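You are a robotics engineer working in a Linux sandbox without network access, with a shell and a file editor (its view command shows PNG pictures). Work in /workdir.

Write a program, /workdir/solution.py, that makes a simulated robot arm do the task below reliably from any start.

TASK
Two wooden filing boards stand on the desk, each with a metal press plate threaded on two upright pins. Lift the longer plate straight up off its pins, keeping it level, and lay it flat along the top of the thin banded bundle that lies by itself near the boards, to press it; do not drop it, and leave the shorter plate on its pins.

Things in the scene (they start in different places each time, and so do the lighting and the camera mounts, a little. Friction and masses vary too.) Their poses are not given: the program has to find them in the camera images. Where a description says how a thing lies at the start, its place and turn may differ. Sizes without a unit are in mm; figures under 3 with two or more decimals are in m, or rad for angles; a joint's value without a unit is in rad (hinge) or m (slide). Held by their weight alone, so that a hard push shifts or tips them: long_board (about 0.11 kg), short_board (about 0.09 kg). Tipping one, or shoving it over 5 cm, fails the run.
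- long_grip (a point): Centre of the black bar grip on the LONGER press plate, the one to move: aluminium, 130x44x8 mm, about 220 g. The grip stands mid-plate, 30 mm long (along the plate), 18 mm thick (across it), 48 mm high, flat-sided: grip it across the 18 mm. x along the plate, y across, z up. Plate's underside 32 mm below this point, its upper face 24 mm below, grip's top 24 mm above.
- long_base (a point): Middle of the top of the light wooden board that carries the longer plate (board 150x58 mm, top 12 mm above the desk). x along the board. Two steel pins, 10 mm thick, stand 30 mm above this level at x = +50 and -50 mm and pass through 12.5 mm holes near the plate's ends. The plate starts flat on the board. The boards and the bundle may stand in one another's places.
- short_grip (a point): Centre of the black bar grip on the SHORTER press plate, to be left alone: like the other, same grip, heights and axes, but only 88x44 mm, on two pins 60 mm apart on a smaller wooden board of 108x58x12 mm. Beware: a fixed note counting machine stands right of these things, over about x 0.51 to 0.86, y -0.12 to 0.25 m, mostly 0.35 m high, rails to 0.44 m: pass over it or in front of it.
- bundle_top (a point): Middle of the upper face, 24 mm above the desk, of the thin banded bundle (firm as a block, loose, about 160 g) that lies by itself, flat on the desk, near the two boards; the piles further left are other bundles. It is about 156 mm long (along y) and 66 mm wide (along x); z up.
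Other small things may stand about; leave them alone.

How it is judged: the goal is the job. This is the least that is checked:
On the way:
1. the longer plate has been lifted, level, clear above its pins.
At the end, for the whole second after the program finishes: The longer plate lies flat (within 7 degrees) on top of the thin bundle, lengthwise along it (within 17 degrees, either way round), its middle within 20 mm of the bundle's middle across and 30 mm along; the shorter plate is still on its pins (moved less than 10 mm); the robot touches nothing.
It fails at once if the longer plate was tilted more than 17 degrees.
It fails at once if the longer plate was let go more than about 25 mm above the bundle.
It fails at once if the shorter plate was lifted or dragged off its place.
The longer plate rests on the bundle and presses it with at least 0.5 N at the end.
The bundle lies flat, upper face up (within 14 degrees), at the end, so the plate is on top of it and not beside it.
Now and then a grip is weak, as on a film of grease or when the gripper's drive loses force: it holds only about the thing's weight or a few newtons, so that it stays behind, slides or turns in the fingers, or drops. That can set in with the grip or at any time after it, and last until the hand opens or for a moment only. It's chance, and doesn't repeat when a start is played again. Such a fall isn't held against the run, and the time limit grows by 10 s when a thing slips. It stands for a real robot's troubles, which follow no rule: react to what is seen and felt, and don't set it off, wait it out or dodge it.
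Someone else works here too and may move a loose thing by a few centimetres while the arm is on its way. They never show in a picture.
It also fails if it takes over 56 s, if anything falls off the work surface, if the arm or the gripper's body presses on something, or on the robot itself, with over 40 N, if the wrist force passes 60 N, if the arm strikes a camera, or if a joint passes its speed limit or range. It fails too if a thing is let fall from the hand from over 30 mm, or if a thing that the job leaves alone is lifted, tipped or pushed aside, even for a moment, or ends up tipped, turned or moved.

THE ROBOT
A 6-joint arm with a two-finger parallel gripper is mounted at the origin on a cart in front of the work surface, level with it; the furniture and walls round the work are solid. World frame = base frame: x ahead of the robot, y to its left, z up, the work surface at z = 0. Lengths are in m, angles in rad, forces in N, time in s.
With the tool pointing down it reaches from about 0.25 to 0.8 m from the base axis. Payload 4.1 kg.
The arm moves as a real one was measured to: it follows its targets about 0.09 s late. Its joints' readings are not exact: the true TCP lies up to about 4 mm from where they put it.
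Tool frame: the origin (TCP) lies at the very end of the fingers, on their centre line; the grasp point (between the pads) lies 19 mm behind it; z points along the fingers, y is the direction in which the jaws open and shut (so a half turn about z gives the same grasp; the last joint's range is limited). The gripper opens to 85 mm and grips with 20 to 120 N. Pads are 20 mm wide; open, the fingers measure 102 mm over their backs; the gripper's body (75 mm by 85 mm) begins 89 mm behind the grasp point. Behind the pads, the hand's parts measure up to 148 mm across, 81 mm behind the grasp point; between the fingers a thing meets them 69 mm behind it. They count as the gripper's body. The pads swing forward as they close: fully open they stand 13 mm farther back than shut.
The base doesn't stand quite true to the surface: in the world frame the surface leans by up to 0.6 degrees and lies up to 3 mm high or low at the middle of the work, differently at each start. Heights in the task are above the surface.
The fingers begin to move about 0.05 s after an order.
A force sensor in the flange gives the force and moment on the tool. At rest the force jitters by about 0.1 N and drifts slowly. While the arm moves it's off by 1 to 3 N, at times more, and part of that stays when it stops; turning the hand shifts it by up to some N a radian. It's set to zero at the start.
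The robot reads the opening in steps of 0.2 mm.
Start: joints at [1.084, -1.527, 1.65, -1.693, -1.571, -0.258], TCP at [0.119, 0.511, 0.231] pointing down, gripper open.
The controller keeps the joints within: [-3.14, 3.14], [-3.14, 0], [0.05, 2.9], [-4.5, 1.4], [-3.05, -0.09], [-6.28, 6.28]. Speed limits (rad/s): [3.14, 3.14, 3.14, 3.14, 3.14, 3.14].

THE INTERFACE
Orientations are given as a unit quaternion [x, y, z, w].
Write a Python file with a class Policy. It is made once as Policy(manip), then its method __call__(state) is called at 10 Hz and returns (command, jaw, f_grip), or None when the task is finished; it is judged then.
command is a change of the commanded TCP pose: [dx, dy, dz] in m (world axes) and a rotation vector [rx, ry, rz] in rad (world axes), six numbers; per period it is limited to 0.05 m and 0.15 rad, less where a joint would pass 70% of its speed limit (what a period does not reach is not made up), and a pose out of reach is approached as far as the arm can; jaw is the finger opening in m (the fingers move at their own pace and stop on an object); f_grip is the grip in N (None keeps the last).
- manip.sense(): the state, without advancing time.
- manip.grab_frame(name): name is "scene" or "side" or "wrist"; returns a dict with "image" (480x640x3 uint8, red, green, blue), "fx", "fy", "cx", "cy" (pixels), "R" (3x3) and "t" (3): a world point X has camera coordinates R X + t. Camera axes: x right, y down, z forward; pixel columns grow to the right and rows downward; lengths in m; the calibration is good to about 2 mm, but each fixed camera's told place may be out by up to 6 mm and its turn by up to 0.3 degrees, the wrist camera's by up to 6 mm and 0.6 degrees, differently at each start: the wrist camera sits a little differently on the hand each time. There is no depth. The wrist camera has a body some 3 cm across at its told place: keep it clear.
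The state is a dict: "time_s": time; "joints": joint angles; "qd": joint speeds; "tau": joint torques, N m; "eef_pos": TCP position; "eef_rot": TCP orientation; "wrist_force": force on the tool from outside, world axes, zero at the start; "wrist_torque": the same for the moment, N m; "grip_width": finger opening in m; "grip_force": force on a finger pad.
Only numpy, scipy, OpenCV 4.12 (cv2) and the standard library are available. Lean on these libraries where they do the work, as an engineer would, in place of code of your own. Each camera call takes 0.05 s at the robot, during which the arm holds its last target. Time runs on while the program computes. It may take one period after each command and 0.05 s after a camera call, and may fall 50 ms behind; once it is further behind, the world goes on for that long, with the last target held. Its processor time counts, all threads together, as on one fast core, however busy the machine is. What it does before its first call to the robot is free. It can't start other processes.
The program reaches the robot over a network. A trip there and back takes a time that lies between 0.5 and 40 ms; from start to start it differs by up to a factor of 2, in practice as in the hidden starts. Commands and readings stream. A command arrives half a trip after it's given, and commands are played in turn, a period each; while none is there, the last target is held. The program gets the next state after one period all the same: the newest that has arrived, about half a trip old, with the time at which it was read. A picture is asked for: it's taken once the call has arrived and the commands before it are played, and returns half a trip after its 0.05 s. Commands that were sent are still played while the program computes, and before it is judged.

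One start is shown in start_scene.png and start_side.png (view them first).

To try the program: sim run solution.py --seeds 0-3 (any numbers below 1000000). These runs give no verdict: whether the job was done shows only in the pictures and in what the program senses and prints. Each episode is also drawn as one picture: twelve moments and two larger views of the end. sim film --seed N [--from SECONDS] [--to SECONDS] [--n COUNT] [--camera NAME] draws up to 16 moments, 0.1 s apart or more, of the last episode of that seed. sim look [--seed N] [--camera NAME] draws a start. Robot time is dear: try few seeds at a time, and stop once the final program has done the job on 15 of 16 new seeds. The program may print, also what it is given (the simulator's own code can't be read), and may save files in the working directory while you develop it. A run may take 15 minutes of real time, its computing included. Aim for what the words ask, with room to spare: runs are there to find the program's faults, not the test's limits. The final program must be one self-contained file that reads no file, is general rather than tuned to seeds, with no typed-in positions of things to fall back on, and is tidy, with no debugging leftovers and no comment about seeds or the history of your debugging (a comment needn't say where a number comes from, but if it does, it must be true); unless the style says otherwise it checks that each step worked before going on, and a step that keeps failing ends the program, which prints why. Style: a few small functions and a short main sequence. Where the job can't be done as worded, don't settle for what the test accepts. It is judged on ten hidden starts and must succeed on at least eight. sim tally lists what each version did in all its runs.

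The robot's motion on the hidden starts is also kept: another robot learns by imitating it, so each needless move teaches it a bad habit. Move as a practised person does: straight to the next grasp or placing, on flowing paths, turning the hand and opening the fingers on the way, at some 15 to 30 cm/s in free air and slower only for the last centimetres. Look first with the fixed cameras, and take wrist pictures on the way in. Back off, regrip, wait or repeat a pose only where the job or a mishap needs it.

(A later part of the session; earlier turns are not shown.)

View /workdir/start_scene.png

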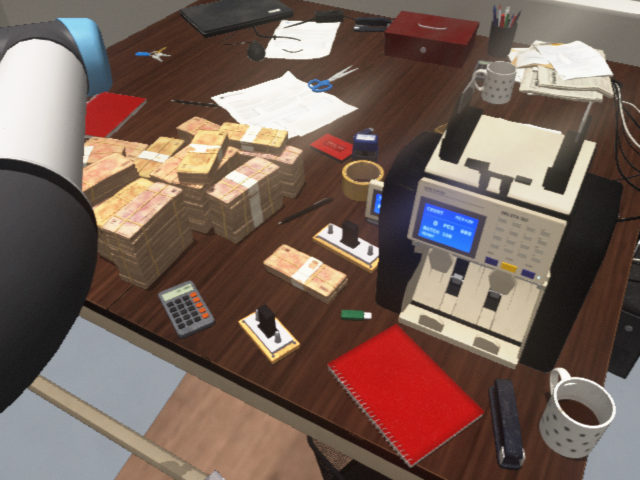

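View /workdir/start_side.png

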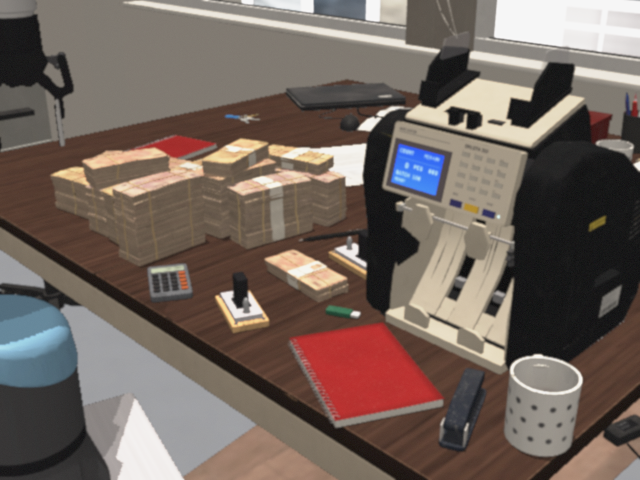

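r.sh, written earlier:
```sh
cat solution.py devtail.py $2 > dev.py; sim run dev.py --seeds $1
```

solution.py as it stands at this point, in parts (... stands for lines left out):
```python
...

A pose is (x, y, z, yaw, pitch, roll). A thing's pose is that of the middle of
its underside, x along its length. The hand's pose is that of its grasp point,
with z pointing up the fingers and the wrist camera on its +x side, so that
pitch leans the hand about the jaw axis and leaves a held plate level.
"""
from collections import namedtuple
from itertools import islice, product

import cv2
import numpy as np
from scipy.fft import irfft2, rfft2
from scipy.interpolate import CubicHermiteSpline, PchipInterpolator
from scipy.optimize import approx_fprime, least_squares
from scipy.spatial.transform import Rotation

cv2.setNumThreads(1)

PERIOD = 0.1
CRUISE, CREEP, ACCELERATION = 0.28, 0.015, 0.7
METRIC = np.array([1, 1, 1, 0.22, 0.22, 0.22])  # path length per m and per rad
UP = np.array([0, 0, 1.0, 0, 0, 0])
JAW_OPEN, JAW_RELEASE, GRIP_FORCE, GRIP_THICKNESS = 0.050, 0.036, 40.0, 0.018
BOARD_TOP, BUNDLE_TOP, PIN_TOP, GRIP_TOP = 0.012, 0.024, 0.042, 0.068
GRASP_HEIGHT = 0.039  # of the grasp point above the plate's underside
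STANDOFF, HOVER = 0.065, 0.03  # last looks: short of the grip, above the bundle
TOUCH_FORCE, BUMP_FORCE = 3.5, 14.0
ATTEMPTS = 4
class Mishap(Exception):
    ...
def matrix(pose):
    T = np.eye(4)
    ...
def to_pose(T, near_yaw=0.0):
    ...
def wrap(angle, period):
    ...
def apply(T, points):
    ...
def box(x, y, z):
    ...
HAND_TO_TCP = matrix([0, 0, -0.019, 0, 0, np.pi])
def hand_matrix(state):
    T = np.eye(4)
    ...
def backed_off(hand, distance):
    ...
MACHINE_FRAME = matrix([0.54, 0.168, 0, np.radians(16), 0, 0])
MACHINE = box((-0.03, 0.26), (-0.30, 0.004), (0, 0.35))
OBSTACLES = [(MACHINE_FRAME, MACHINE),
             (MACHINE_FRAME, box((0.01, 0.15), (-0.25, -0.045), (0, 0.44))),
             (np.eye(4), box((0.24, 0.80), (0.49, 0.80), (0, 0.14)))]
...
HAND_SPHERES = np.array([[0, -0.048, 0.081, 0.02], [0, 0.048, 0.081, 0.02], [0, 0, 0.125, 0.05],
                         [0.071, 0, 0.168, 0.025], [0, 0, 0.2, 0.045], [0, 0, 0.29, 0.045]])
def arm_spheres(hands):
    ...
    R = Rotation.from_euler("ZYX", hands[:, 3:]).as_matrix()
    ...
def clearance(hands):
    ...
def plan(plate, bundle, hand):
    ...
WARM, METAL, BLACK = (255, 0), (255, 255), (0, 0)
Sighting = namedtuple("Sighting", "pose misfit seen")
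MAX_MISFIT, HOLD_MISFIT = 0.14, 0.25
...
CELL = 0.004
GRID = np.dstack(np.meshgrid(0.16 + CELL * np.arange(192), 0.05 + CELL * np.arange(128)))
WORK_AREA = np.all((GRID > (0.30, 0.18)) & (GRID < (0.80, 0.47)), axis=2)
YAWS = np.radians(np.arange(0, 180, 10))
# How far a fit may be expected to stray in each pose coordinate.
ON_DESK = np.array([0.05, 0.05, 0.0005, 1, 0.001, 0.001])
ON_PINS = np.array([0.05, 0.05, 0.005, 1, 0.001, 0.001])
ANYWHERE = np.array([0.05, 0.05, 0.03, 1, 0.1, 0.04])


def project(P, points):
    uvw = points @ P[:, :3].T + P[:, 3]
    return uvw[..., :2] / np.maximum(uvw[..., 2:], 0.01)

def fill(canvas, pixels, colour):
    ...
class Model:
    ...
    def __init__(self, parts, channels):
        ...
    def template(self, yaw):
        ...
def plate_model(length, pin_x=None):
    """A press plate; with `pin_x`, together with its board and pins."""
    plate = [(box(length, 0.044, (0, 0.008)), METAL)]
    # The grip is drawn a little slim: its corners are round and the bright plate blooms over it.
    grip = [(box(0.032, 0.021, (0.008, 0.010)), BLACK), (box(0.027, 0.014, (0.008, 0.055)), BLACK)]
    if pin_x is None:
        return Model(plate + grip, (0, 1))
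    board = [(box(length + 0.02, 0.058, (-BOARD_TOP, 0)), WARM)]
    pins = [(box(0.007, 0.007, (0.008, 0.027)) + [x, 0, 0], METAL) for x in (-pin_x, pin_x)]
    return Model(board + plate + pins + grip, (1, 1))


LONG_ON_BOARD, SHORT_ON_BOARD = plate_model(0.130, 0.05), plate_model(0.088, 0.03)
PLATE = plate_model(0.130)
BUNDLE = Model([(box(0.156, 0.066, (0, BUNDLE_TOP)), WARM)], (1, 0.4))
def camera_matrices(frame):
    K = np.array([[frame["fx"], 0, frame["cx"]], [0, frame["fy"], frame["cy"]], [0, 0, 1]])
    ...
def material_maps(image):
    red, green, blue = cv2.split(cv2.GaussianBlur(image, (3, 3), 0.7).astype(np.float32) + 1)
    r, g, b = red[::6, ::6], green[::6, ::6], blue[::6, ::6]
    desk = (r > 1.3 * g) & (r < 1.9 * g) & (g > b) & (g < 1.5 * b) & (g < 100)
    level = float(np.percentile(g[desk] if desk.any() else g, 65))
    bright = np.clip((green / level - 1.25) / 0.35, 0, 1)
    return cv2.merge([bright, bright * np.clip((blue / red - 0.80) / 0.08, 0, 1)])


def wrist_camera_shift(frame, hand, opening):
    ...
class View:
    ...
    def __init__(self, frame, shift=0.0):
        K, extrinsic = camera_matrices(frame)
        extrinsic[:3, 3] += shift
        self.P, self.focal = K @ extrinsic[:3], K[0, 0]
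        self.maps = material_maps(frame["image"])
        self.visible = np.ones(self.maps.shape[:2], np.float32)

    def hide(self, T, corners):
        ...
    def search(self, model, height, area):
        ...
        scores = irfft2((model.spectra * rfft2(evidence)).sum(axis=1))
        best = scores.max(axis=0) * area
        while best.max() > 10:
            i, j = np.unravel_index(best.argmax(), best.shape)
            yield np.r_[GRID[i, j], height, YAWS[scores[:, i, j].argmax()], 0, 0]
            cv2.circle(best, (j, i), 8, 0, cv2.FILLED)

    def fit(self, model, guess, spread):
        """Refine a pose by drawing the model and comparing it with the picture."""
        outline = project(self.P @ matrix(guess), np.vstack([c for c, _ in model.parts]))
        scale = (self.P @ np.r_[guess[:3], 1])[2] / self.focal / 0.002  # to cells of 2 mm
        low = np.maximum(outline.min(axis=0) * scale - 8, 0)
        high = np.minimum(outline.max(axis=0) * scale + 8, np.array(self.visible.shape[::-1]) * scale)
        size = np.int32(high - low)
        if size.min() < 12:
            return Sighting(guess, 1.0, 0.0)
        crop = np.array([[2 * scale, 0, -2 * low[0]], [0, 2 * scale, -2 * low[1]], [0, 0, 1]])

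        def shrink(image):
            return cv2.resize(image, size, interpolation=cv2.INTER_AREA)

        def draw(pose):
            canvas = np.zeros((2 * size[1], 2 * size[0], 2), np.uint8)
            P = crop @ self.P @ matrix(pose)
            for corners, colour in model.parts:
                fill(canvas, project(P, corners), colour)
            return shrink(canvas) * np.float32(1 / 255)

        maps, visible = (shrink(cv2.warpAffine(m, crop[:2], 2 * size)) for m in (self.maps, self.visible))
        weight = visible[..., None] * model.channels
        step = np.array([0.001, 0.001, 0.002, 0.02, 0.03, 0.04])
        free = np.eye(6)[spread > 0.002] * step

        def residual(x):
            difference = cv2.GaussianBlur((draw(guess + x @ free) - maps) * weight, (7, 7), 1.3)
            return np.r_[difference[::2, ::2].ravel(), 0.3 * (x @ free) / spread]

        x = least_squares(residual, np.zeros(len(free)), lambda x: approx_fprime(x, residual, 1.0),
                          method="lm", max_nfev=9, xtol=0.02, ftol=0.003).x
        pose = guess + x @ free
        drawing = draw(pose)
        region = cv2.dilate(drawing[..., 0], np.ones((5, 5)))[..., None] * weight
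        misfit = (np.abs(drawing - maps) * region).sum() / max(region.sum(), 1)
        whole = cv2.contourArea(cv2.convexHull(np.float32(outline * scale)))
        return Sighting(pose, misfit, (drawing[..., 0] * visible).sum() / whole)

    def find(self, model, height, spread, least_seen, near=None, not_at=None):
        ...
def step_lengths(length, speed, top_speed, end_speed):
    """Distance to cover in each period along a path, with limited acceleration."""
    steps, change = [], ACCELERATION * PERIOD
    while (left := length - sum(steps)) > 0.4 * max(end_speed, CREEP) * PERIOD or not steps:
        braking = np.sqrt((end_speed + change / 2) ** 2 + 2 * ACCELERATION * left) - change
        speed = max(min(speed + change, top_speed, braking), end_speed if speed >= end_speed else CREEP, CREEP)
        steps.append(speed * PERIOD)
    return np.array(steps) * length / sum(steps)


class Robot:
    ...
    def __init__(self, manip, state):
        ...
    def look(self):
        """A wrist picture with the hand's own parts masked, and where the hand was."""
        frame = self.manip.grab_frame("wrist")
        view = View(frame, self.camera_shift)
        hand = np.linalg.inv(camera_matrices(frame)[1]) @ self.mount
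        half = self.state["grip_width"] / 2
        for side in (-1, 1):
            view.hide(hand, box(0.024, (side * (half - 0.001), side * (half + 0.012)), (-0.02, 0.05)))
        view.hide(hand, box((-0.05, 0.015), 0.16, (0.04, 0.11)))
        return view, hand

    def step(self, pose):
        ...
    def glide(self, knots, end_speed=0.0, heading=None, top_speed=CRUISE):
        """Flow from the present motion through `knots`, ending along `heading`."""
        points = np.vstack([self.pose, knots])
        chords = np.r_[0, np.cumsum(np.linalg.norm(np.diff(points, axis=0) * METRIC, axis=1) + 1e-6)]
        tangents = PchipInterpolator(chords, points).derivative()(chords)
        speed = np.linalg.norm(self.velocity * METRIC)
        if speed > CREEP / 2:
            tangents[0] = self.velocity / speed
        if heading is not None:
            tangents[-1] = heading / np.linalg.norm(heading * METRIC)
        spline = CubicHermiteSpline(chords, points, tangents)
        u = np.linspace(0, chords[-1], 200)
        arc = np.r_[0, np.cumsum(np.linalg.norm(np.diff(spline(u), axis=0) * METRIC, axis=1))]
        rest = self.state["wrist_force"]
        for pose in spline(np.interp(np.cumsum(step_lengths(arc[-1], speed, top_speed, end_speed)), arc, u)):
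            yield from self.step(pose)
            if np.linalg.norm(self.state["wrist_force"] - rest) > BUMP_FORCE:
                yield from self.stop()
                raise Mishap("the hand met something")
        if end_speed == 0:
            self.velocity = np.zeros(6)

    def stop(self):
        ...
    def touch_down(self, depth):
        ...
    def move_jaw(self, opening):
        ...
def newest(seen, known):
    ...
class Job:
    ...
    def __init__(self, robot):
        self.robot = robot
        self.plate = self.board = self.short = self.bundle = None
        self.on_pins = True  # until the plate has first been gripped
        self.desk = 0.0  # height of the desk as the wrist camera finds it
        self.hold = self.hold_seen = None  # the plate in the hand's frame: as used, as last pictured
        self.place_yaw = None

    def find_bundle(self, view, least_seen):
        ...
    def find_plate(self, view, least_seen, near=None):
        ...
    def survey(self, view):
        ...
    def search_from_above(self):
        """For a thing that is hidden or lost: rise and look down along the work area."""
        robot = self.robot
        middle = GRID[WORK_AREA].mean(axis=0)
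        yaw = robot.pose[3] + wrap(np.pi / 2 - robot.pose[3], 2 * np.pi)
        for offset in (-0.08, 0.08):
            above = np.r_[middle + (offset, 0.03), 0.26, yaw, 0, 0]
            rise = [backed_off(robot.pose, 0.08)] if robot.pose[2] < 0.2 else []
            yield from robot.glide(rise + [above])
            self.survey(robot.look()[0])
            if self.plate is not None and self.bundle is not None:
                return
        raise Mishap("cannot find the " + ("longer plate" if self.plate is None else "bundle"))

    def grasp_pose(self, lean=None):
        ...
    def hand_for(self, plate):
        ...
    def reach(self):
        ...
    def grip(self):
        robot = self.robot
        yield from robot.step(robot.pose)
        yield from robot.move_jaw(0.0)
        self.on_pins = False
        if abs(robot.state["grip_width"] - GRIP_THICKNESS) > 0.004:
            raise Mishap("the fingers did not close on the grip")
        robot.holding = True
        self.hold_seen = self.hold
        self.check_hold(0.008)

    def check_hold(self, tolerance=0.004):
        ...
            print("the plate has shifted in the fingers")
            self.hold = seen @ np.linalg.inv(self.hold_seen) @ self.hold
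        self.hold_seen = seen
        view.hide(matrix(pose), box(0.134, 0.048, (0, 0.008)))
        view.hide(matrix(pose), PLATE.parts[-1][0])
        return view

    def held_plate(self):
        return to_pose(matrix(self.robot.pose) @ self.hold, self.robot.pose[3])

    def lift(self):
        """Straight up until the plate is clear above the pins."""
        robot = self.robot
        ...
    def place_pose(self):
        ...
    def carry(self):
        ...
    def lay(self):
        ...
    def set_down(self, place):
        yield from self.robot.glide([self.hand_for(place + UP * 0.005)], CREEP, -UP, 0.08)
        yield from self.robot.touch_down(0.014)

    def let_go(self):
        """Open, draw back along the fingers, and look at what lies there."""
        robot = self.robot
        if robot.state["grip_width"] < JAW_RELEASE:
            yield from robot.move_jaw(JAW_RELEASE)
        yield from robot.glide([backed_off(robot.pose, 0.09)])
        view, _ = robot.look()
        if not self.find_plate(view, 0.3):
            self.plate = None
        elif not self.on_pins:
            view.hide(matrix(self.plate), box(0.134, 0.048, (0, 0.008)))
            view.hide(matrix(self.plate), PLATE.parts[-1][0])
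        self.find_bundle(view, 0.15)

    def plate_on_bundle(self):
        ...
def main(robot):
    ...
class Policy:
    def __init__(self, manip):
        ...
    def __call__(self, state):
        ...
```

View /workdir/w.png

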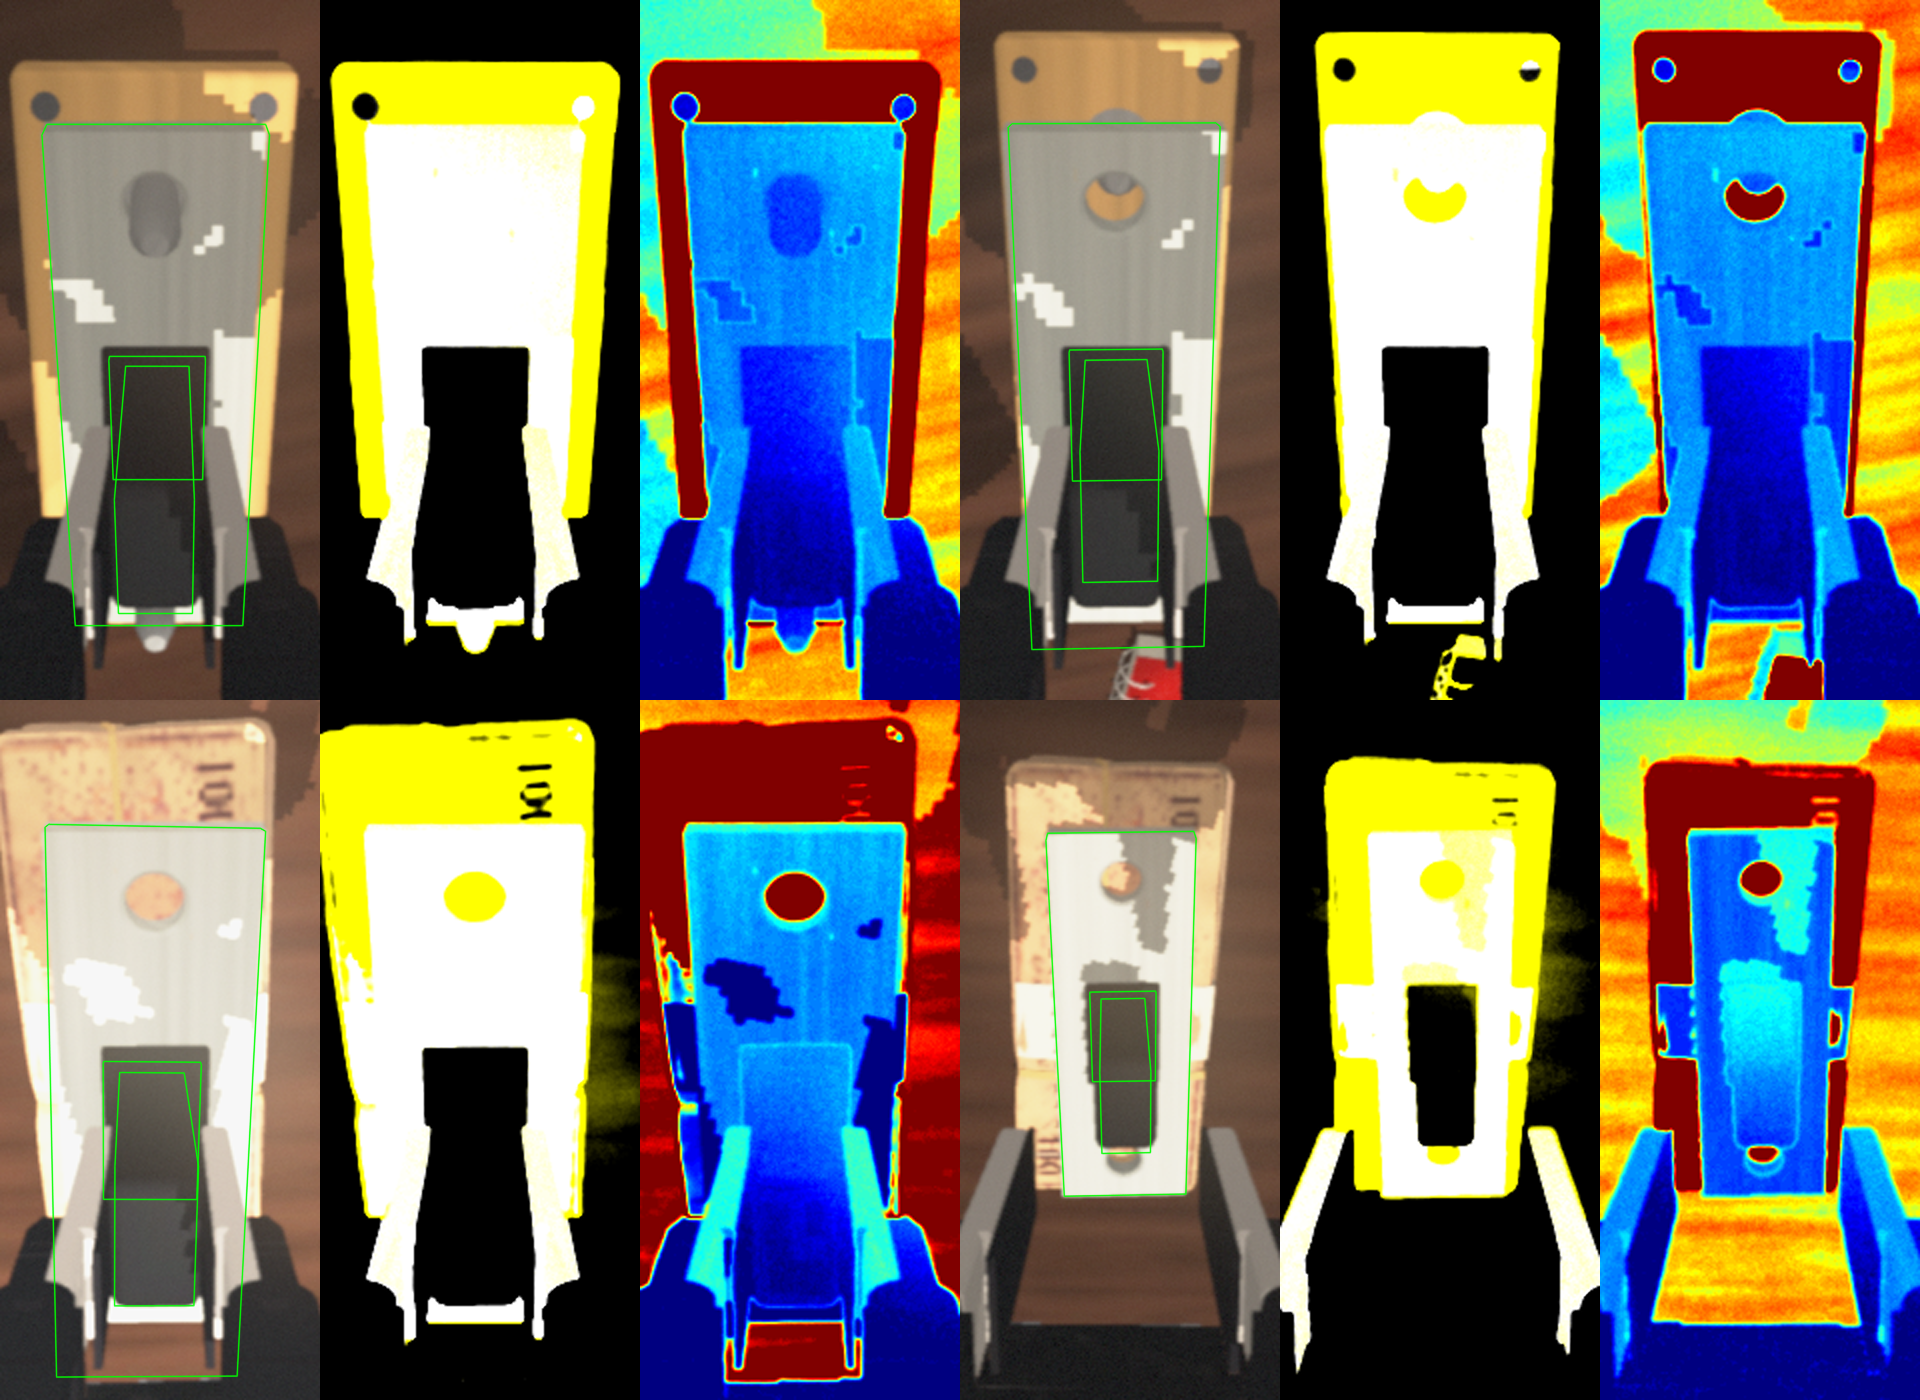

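```bash
cd /workdir; python3 - <<'E'
s=open('solution.py').read()
def R(a,b):
    global s
    assert s.count(a)==1,a
    s=s.replace(a,b)
R("box(0.032, 0.021, (0.008, 0.010)), BLACK), (box(0.027, 0.014, (0.008, 0.055))","box(0.035, 0.0225, (0.008, 0.010)), BLACK), (box(0.028, 0.015, (0.008, 0.055))")
R("np.clip((blue / red - 0.80) / 0.08, 0, 1)","np.clip((40 - red + blue) / 12, 0, 1)")
R("        self.visible = np.ones(self.maps.shape[:2], np.float32)\n","        self.visible = np.ones(self.maps.shape[:2], np.float32)\n        self.glare = frame[\"image\"][..., 1] > 246\n")
R('''        view.hide(hand, box((-0.05, 0.015), 0.16, (0.04, 0.11)))
''','''            view.hide(hand, box((-0.05, 0.015), (side * half, side * 0.08), (0.045, 0.11)))
        view.hide(hand, box((-0.05, 0.018), 0.16, (0.07, 0.11)))
''')
R('''    def fit(self, model, guess, spread):
        """Refine a pose by drawing the model and comparing it with the picture."""
''','''    def hide_plate(self, pose):
        self.hide(matrix(pose), box(0.134, 0.048, (0, 0.008)))
        self.hide(matrix(pose), box(0.032, 0.020, (0, 0.056)))

    def follow_plate(self, expected, spread):
        """Fit the plate from where it should be, leaving out what may be white paper behind it."""
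        view = copy(self)
        view.visible = self.visible * ~self.glare
        for side in (-1, 1):
            view.hide(matrix(expected), box(0.05, (side * 0.016, side * 0.045), (-0.01, 0.008)))
        return view.fit(PLATE, expected, spread)

    def fit(self, model, guess, spread):
        """Refine a pose by drawing the model and comparing it with the picture."""
''')
R("from itertools","from copy import copy\nfrom itertools")
R("ANYWHERE =","IN_HAND = np.array([0.005, 0.005, 0.01, 0.001, 0.06, 0.001])\nANYWHERE =")
R('''        braking = np.sqrt((end_speed + change / 2) ** 2 + 2 * ACCELERATION * left) - change
        speed = max(min(speed + change, top_speed, braking), end_speed if speed >= end_speed else CREEP, CREEP)
''','''        braking = np.sqrt((end_speed - change / 2) ** 2 + 2 * ACCELERATION * left) - change / 2
        speed = min(speed + change, top_speed, max(braking, end_speed, CREEP))
''')
R("0.28, 0.015, 0.7","0.28, 0.010, 0.6")
R('''        rest = self.state["wrist_force"]
''','')
R('''np.linalg.norm(self.state["wrist_force"] - rest) > BUMP_FORCE''','''-self.state["wrist_force"] @ self.velocity[:3] > BUMP_FORCE * np.linalg.norm(self.velocity[:3])''')
R("3.5, 14.0","3.0, 12.0")
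a=s.index("        self.hold_seen = self.hold\n");b=s.index("    def held_plate")
s=s[:a]+'''
    def check_hold(self):
        """Picture the plate in the hand and allow for any slip. Returns the view past the plate."""
        view, hand = self.robot.look()
        expected = to_pose(hand @ self.hold)
        pose, misfit, _ = view.follow_plate(expected, IN_HAND)
        if misfit > HOLD_MISFIT:
            raise Mishap("the plate is not in the hand as it should be")
        shift = pose - expected
        if shift[2] < -0.005 or np.linalg.norm(shift[:2]) > 0.005 or abs(shift[4]) > 0.08:
            print("the plate has shifted in the fingers")
            self.hold = np.linalg.inv(hand) @ matrix(pose)
        view.hide_plate(pose)
        return view

'''+s[b:]
R("self.hold = self.hold_seen = None  # the plate in the hand's frame: as used, as last pictured","self.hold = None  # the plate in the hand's frame")
R('''            view.hide(matrix(self.plate), box(0.134, 0.048, (0, 0.008)))
            view.hide(matrix(self.plate), PLATE.parts[-1][0])
''','''            view.hide_plate(self.plate)
''')
R("UP * 0.005)], CREEP","UP * 0.003)], 2 * CREEP")
R("touch_down(0.014)","touch_down(0.015)")
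R("robot.pose, 0.09)","robot.pose, 0.08)")
open('solution.py','w').write(s)
E
sh r.sh 0,2,3,5
```

```text
seed 0: stopped at 5.85 s: the arm or the gripper's body pressed on something with over 40 N (arm forearm on note_counter_c5) (5.85 s, 0.13 s of it while the program computed)
  peaks (forces smoothed over 0.04 s; joint_speed as a share of its limit): {'wrist_N': 3.17, 'joint_speed': 0.41}
  printed:
    plan [ 55. -30.  15.]
    plan [ 57. -40.  16.]
    the plate has shifted in the fingers
    the bundle is hidden: going by where it was last seen
seed 2: ran (8.71 s)
  peaks (forces smoothed over 0.04 s; joint_speed as a share of its limit): {'wrist_N': 5.24, 'joint_speed': 0.31}; upsets: ['bundle was moved 19 mm at 2.1 s']
  printed:
    plan [ 94.  15. 158.]
    plan [ 95.  15. 160.]
    done: the plate lies on the bundle
    log 1799223838017773800 shift [ 2.072   3.108  -0.0004] minclear 0.021
seed 3: ran (8.47 s, 0.17 s of it while the program computed)
  peaks (forces smoothed over 0.04 s; joint_speed as a share of its limit): {'wrist_N': 11.41, 'joint_speed': 0.23}; upsets: ['bundle was moved 25 mm at 1.8 s']
  printed:
    plan [78. 20. 97.]
    plan [79. 20. 97.]
    done: the plate lies on the bundle
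    log 1799223837986974788 shift [ 0.9985 -0.8584 -4.4089] minclear 0.027
seed 5: ran (16.47 s, 0.24 s of it while the program computed)
  peaks (forces smoothed over 0.04 s; joint_speed as a share of its limit): {'wrist_N': 15.83, 'joint_speed': 0.32}
  printed:
    plan [ 66.  25. 120.]
    plan [ 68.  25. 120.]
    plan [124.   0. 122.]
    done: the plate lies on the bundle
    log 1799223838001679012 shift [ 2.6775 -6.1128 -0.899 ] minclear 0.022
seed 0 drawn, picture: /workdir/pics/film_20_0.png
seed 2 drawn, picture: /workdir/pics/film_20_2.png
seed 3 drawn, picture: /workdir/pics/film_20_3.png
seed 5 drawn, picture: /workdir/pics/film_20_5.png
4 run
```

View /workdir/pics/film_20_0.png

```bash
cd /workdir; python3 show.py 773800 974788 679012
```

View /workdir/w.png

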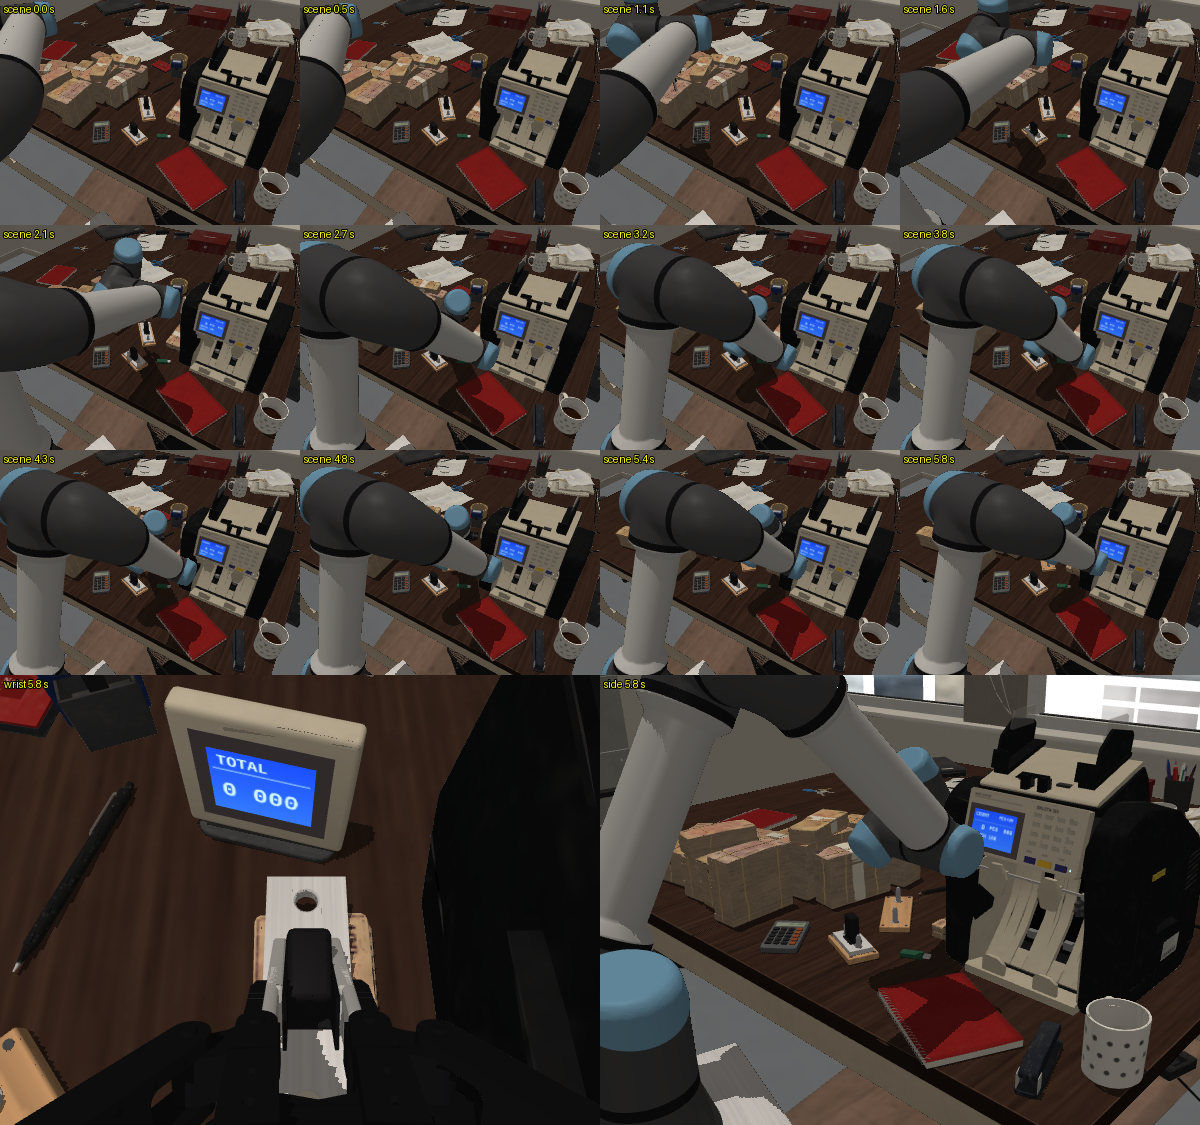

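```text
== 773800
1 t=0.0 B [0.4539 0.3909 0.     2.7656 0.     0.    ] mis 0.063 seen 1.04 
1 t=0.0 L [0.6113 0.3512 0.0159 1.6321 0.     0.    ] mis 0.044 seen 0.70 
1 t=0.0 S [0.3473 0.2799 0.012  1.3896 0.     0.    ] mis 0.062 seen 0.76 
2 t=1.8 B [0.4568 0.3844 0.     2.7893 0.     0.    ] mis 0.059 seen 1.03 
2 t=1.8 L [0.6168 0.3476 0.0056 1.666  0.     0.    ] mis 0.044 seen 0.81 
3 t=2.6 L [0.6142 0.347  0.0073 1.6611 0.     0.    ] mis 0.045 seen 0.83 
4 t=4.1 P [0.6149 0.3464 0.0446 1.6611 0.0321 0.0001] mis 0.053 seen 0.47 d [ 0.6836 -0.6328  1.011   0.     32.1137  0.    ]
4 t=4.1 B [ 0.4685  0.3741 -0.0047  2.7745  0.      0.    ] mis 0.058 seen 0.56 
5 t=5.6 P [0.4706 0.3734 0.0522 2.7668 0.0044 0.0003] mis 0.048 seen 0.45 d [ 1.2772 -0.4178 -1.3691  0.      4.7461  0.    ]
5 t=5.6 B [ 0.4751  0.3739 -0.0047  2.7841  0.      0.    ] mis 0.038 seen 0.26 
6 t=7.3 P [0.4792 0.3728 0.0143 2.7847 0.044  0.0053] mis 0.076 seen 0.88 d [-4.7867  2.8052  6.97   -7.8525 43.9636  5.2881]
6 t=7.3 B [ 0.4752  0.3742 -0.0047  2.7864  0.      0.    ] mis 0.058 seen 0.36 
== 974788
1 t=0.0 B [0.6185 0.3455 0.     1.6938 0.     0.    ] mis 0.085 seen 1.01 
1 t=0.0 L [0.3875 0.3235 0.01   1.3545 0.     0.    ] mis 0.056 seen 0.80 
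1 t=0.0 S [0.5045 0.3301 0.012  1.354  0.     0.    ] mis 0.060 seen 0.69 
2 t=1.4 B [0.5533 0.356  0.     3.113  0.     0.    ] mis 0.337 seen 0.38 
2 t=1.4 B [0.5804 0.2875 0.     1.6578 0.     0.    ] mis 0.000 seen 0.00 
2 t=1.4 B [0.5787 0.3253 0.     1.6421 0.     0.    ] mis 0.000 seen 0.00 
2 t=1.4 L [0.3861 0.3261 0.0063 1.3824 0.     0.    ] mis 0.081 seen 0.77 
3 t=2.1 L [0.3857 0.3229 0.0048 1.3829 0.     0.    ] mis 0.054 seen 0.80 
4 t=3.7 P [0.3857 0.3223 0.0419 1.3828 0.0431 0.0001] mis 0.058 seen 0.48 d [ 0.0697 -0.6595  0.8219  0.     43.1462  0.    ]
4 t=3.7 B [ 0.5556  0.348  -0.0072  3.0546  0.      0.    ] mis 0.301 seen 0.37 
4 t=3.7 B [ 0.588   0.286  -0.0072  1.7453  0.      0.    ] mis 1.000 seen 0.00 
4 t=3.7 B [ 0.632   0.29   -0.0072  0.1745  0.      0.    ] mis 1.000 seen 0.00 
5 t=5.1 P [0.6174 0.3445 0.0526 1.692  0.0401 0.0009] mis 0.059 seen 0.48 d [ 0.0846 -0.6687  1.5136  0.     39.9752  0.    ]
5 t=5.1 B [ 0.6055  0.3614 -0.0072  1.7404  0.      0.    ] mis 0.107 seen 0.53 
6 t=5.5 P [0.6075 0.3585 0.048  1.7349 0.0505 0.0001] mis 0.050 seen 0.47 d [ 0.3581 -1.181  -0.0661  0.     50.7484  0.    ]
6 t=5.5 B [ 0.605   0.3609 -0.0072  1.7325  0.      0.    ] mis 0.094 seen 0.34 
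7 t=7.1 P [ 0.6051  0.3598  0.0178  1.726  -0.0036  0.0105] mis 0.071 seen 0.89 d [ -2.9346   9.7692  13.0131 -19.3338  -3.624   10.5189]
7 t=7.1 B [ 0.6056  0.3605 -0.0072  1.7379  0.      0.    ] mis 0.113 seen 0.35 
== 679012
1 t=0.0 B [0.3692 0.2898 0.     2.1007 0.     0.    ] mis 0.066 seen 1.04 
1 t=0.0 L [0.5991 0.3176 0.0126 1.1502 0.     0.    ] mis 0.053 seen 0.76 
1 t=0.0 S [0.6    0.3185 0.012  1.1386 0.     0.    ] mis 0.175 seen 0.71 
1 t=0.0 S [0.5944 0.309  0.012  1.1564 0.     0.    ] mis 0.170 seen 0.68 
1 t=0.0 S [0.3871 0.2752 0.012  2.116  0.     0.    ] mis 0.289 seen 0.70 
2 t=2.0 B [0.364  0.282  0.     2.0944 0.     0.    ] mis 0.141 seen 0.72 
2 t=2.0 B [0.3636 0.2863 0.     2.0685 0.     0.    ] mis 0.148 seen 0.68 
2 t=2.0 B [0.3667 0.2799 0.     2.0085 0.     0.    ] mis 0.154 seen 0.74 
2 t=2.0 L [0.5971 0.3144 0.0015 1.1797 0.     0.    ] mis 0.051 seen 0.78 
2 t=2.0 S [0.5962 0.3209 0.012  1.1985 0.     0.    ] mis 0.171 seen 0.83 
2 t=2.0 S [0.6005 0.332  0.012  1.1844 0.     0.    ] mis 0.211 seen 0.76 
2 t=2.0 S [0.5182 0.1767 0.012  1.7578 0.     0.    ] mis 0.210 seen 0.11 
3 t=2.9 L [0.5957 0.3166 0.0094 1.1877 0.     0.    ] mis 0.080 seen 0.81 
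4 t=4.5 P [0.5956 0.3157 0.0455 1.1877 0.0642 0.    ] mis 0.080 seen 0.48 d [-0.0881 -0.9427 -0.2528  0.     64.2992  0.    ]
4 t=4.5 B [ 0.424   0.3349 -0.0026  0.3913  0.      0.    ] mis 0.290 seen 0.80 
4 t=4.5 B [ 0.3954  0.3189 -0.0026  0.4815  0.      0.    ] mis 0.288 seen 0.64 
4 t=4.5 B [ 0.3865  0.2934 -0.0026  0.8923  0.      0.    ] mis 0.276 seen 0.48 
5 t=6.1 P [0.3706 0.2887 0.0565 2.097  0.0449 0.0007] mis 0.062 seen 0.44 d [ 0.8342 -1.1764  0.272   0.     45.0861  0.    ]
5 t=6.1 B [ 0.3712  0.2838 -0.0026  2.1235  0.      0.    ] mis 0.090 seen 0.31 
6 t=7.8 P [ 0.3708  0.2884  0.0291  2.1017 -0.0308 -0.0278] mis 0.170 seen 0.90 d [ -5.2005  10.3767  19.7148   7.3213 -30.761  -27.7514]
6 t=7.8 P [0.5596 0.271  0.0256 0.4899 0.0092 0.    ] mis 0.010 seen 0.00 d [ -8.4321   1.0271  16.171  -33.6627   9.2432   0.0316]
6 t=7.8 P [0.324  0.426  0.0094 0.5236 0.     0.    ] mis 1.000 seen 0.00 d [0. 0. 0. 0. 0. 0.]
6 t=7.8 B [ 0.3712  0.2829 -0.0026  2.1167  0.      0.    ] mis 0.254 seen 1.00 
6 t=7.8 B [ 0.3683  0.2891 -0.0026  2.1286  0.      0.    ] mis 0.269 seen 0.85 
6 t=7.8 B [ 0.34    0.338  -0.0026  2.0944  0.      0.    ] mis 0.379 seen 0.79 
7 t=9.4 B [ 0.3684  0.2843 -0.0026  2.1127  0.      0.    ] mis 0.257 seen 0.68 
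7 t=9.4 B [ 0.3733  0.2905 -0.0026  2.2711  0.      0.    ] mis 0.277 seen 0.66 
7 t=9.4 B [ 0.3495  0.1965 -0.0026  0.5457  0.      0.    ] mis 0.257 seen 0.01 
7 t=9.4 P [ 0.3774  0.2865  0.0323  2.158   0.0192 -0.0239] mis 0.124 seen 0.49 d [  5.3886   8.5221  22.8961  63.5565  19.1869 -23.8679]
7 t=9.4 S [0.7767 0.3426 0.012  2.5867 0.     0.    ] mis 0.108 seen 0.33 
7 t=9.4 S [0.7697 0.3743 0.012  1.0141 0.     0.    ] mis 0.062 seen 0.26 
7 t=9.4 S [0.6041 0.3354 0.012  1.2065 0.     0.    ] mis 0.273 seen 0.80 
8 t=10.5 P [ 0.3727  0.2842  0.0163  2.1322  0.0042 -0.0293] mis 0.090 seen 0.90 d [  0.6924   2.1523   6.8726  37.8505   4.2303 -29.3335]
9 t=12.2 P [ 0.3722  0.2843  0.0443  2.1323  0.0083 -0.0291] mis 0.072 seen 0.41 d [-0.4506  0.1901 -0.2144  0.      4.1416  0.    ]
9 t=12.2 B [ 0.3693  0.2857 -0.0026  2.1216  0.      0.    ] mis 0.060 seen 0.21 
9 t=12.2 B [ 0.3649  0.2954 -0.0026  2.1588  0.      0.    ] mis 0.214 seen 0.27 
9 t=12.2 B [ 0.3798  0.2679 -0.0026  2.1137  0.      0.    ] mis 0.091 seen 0.10 
10 t=12.8 P [0.3705 0.2839 0.0559 2.1236 0.0067 0.0005] mis 0.073 seen 0.41 d [-0.4321  0.1851 -0.3116  0.      6.8387  0.    ]
10 t=12.8 B [ 0.3694  0.2858 -0.0026  2.1219  0.      0.    ] mis 0.069 seen 0.18 
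11 t=15.1 P [ 0.3711  0.287   0.0179  2.1266  0.0124 -0.0161] mis 0.081 seen 0.90 d [ -0.8858   0.9557   8.4848  32.2023  12.4279 -16.0564]
11 t=15.1 B [ 0.3695  0.2859 -0.0026  2.1219  0.      0.    ] mis 0.057 seen 0.24
```

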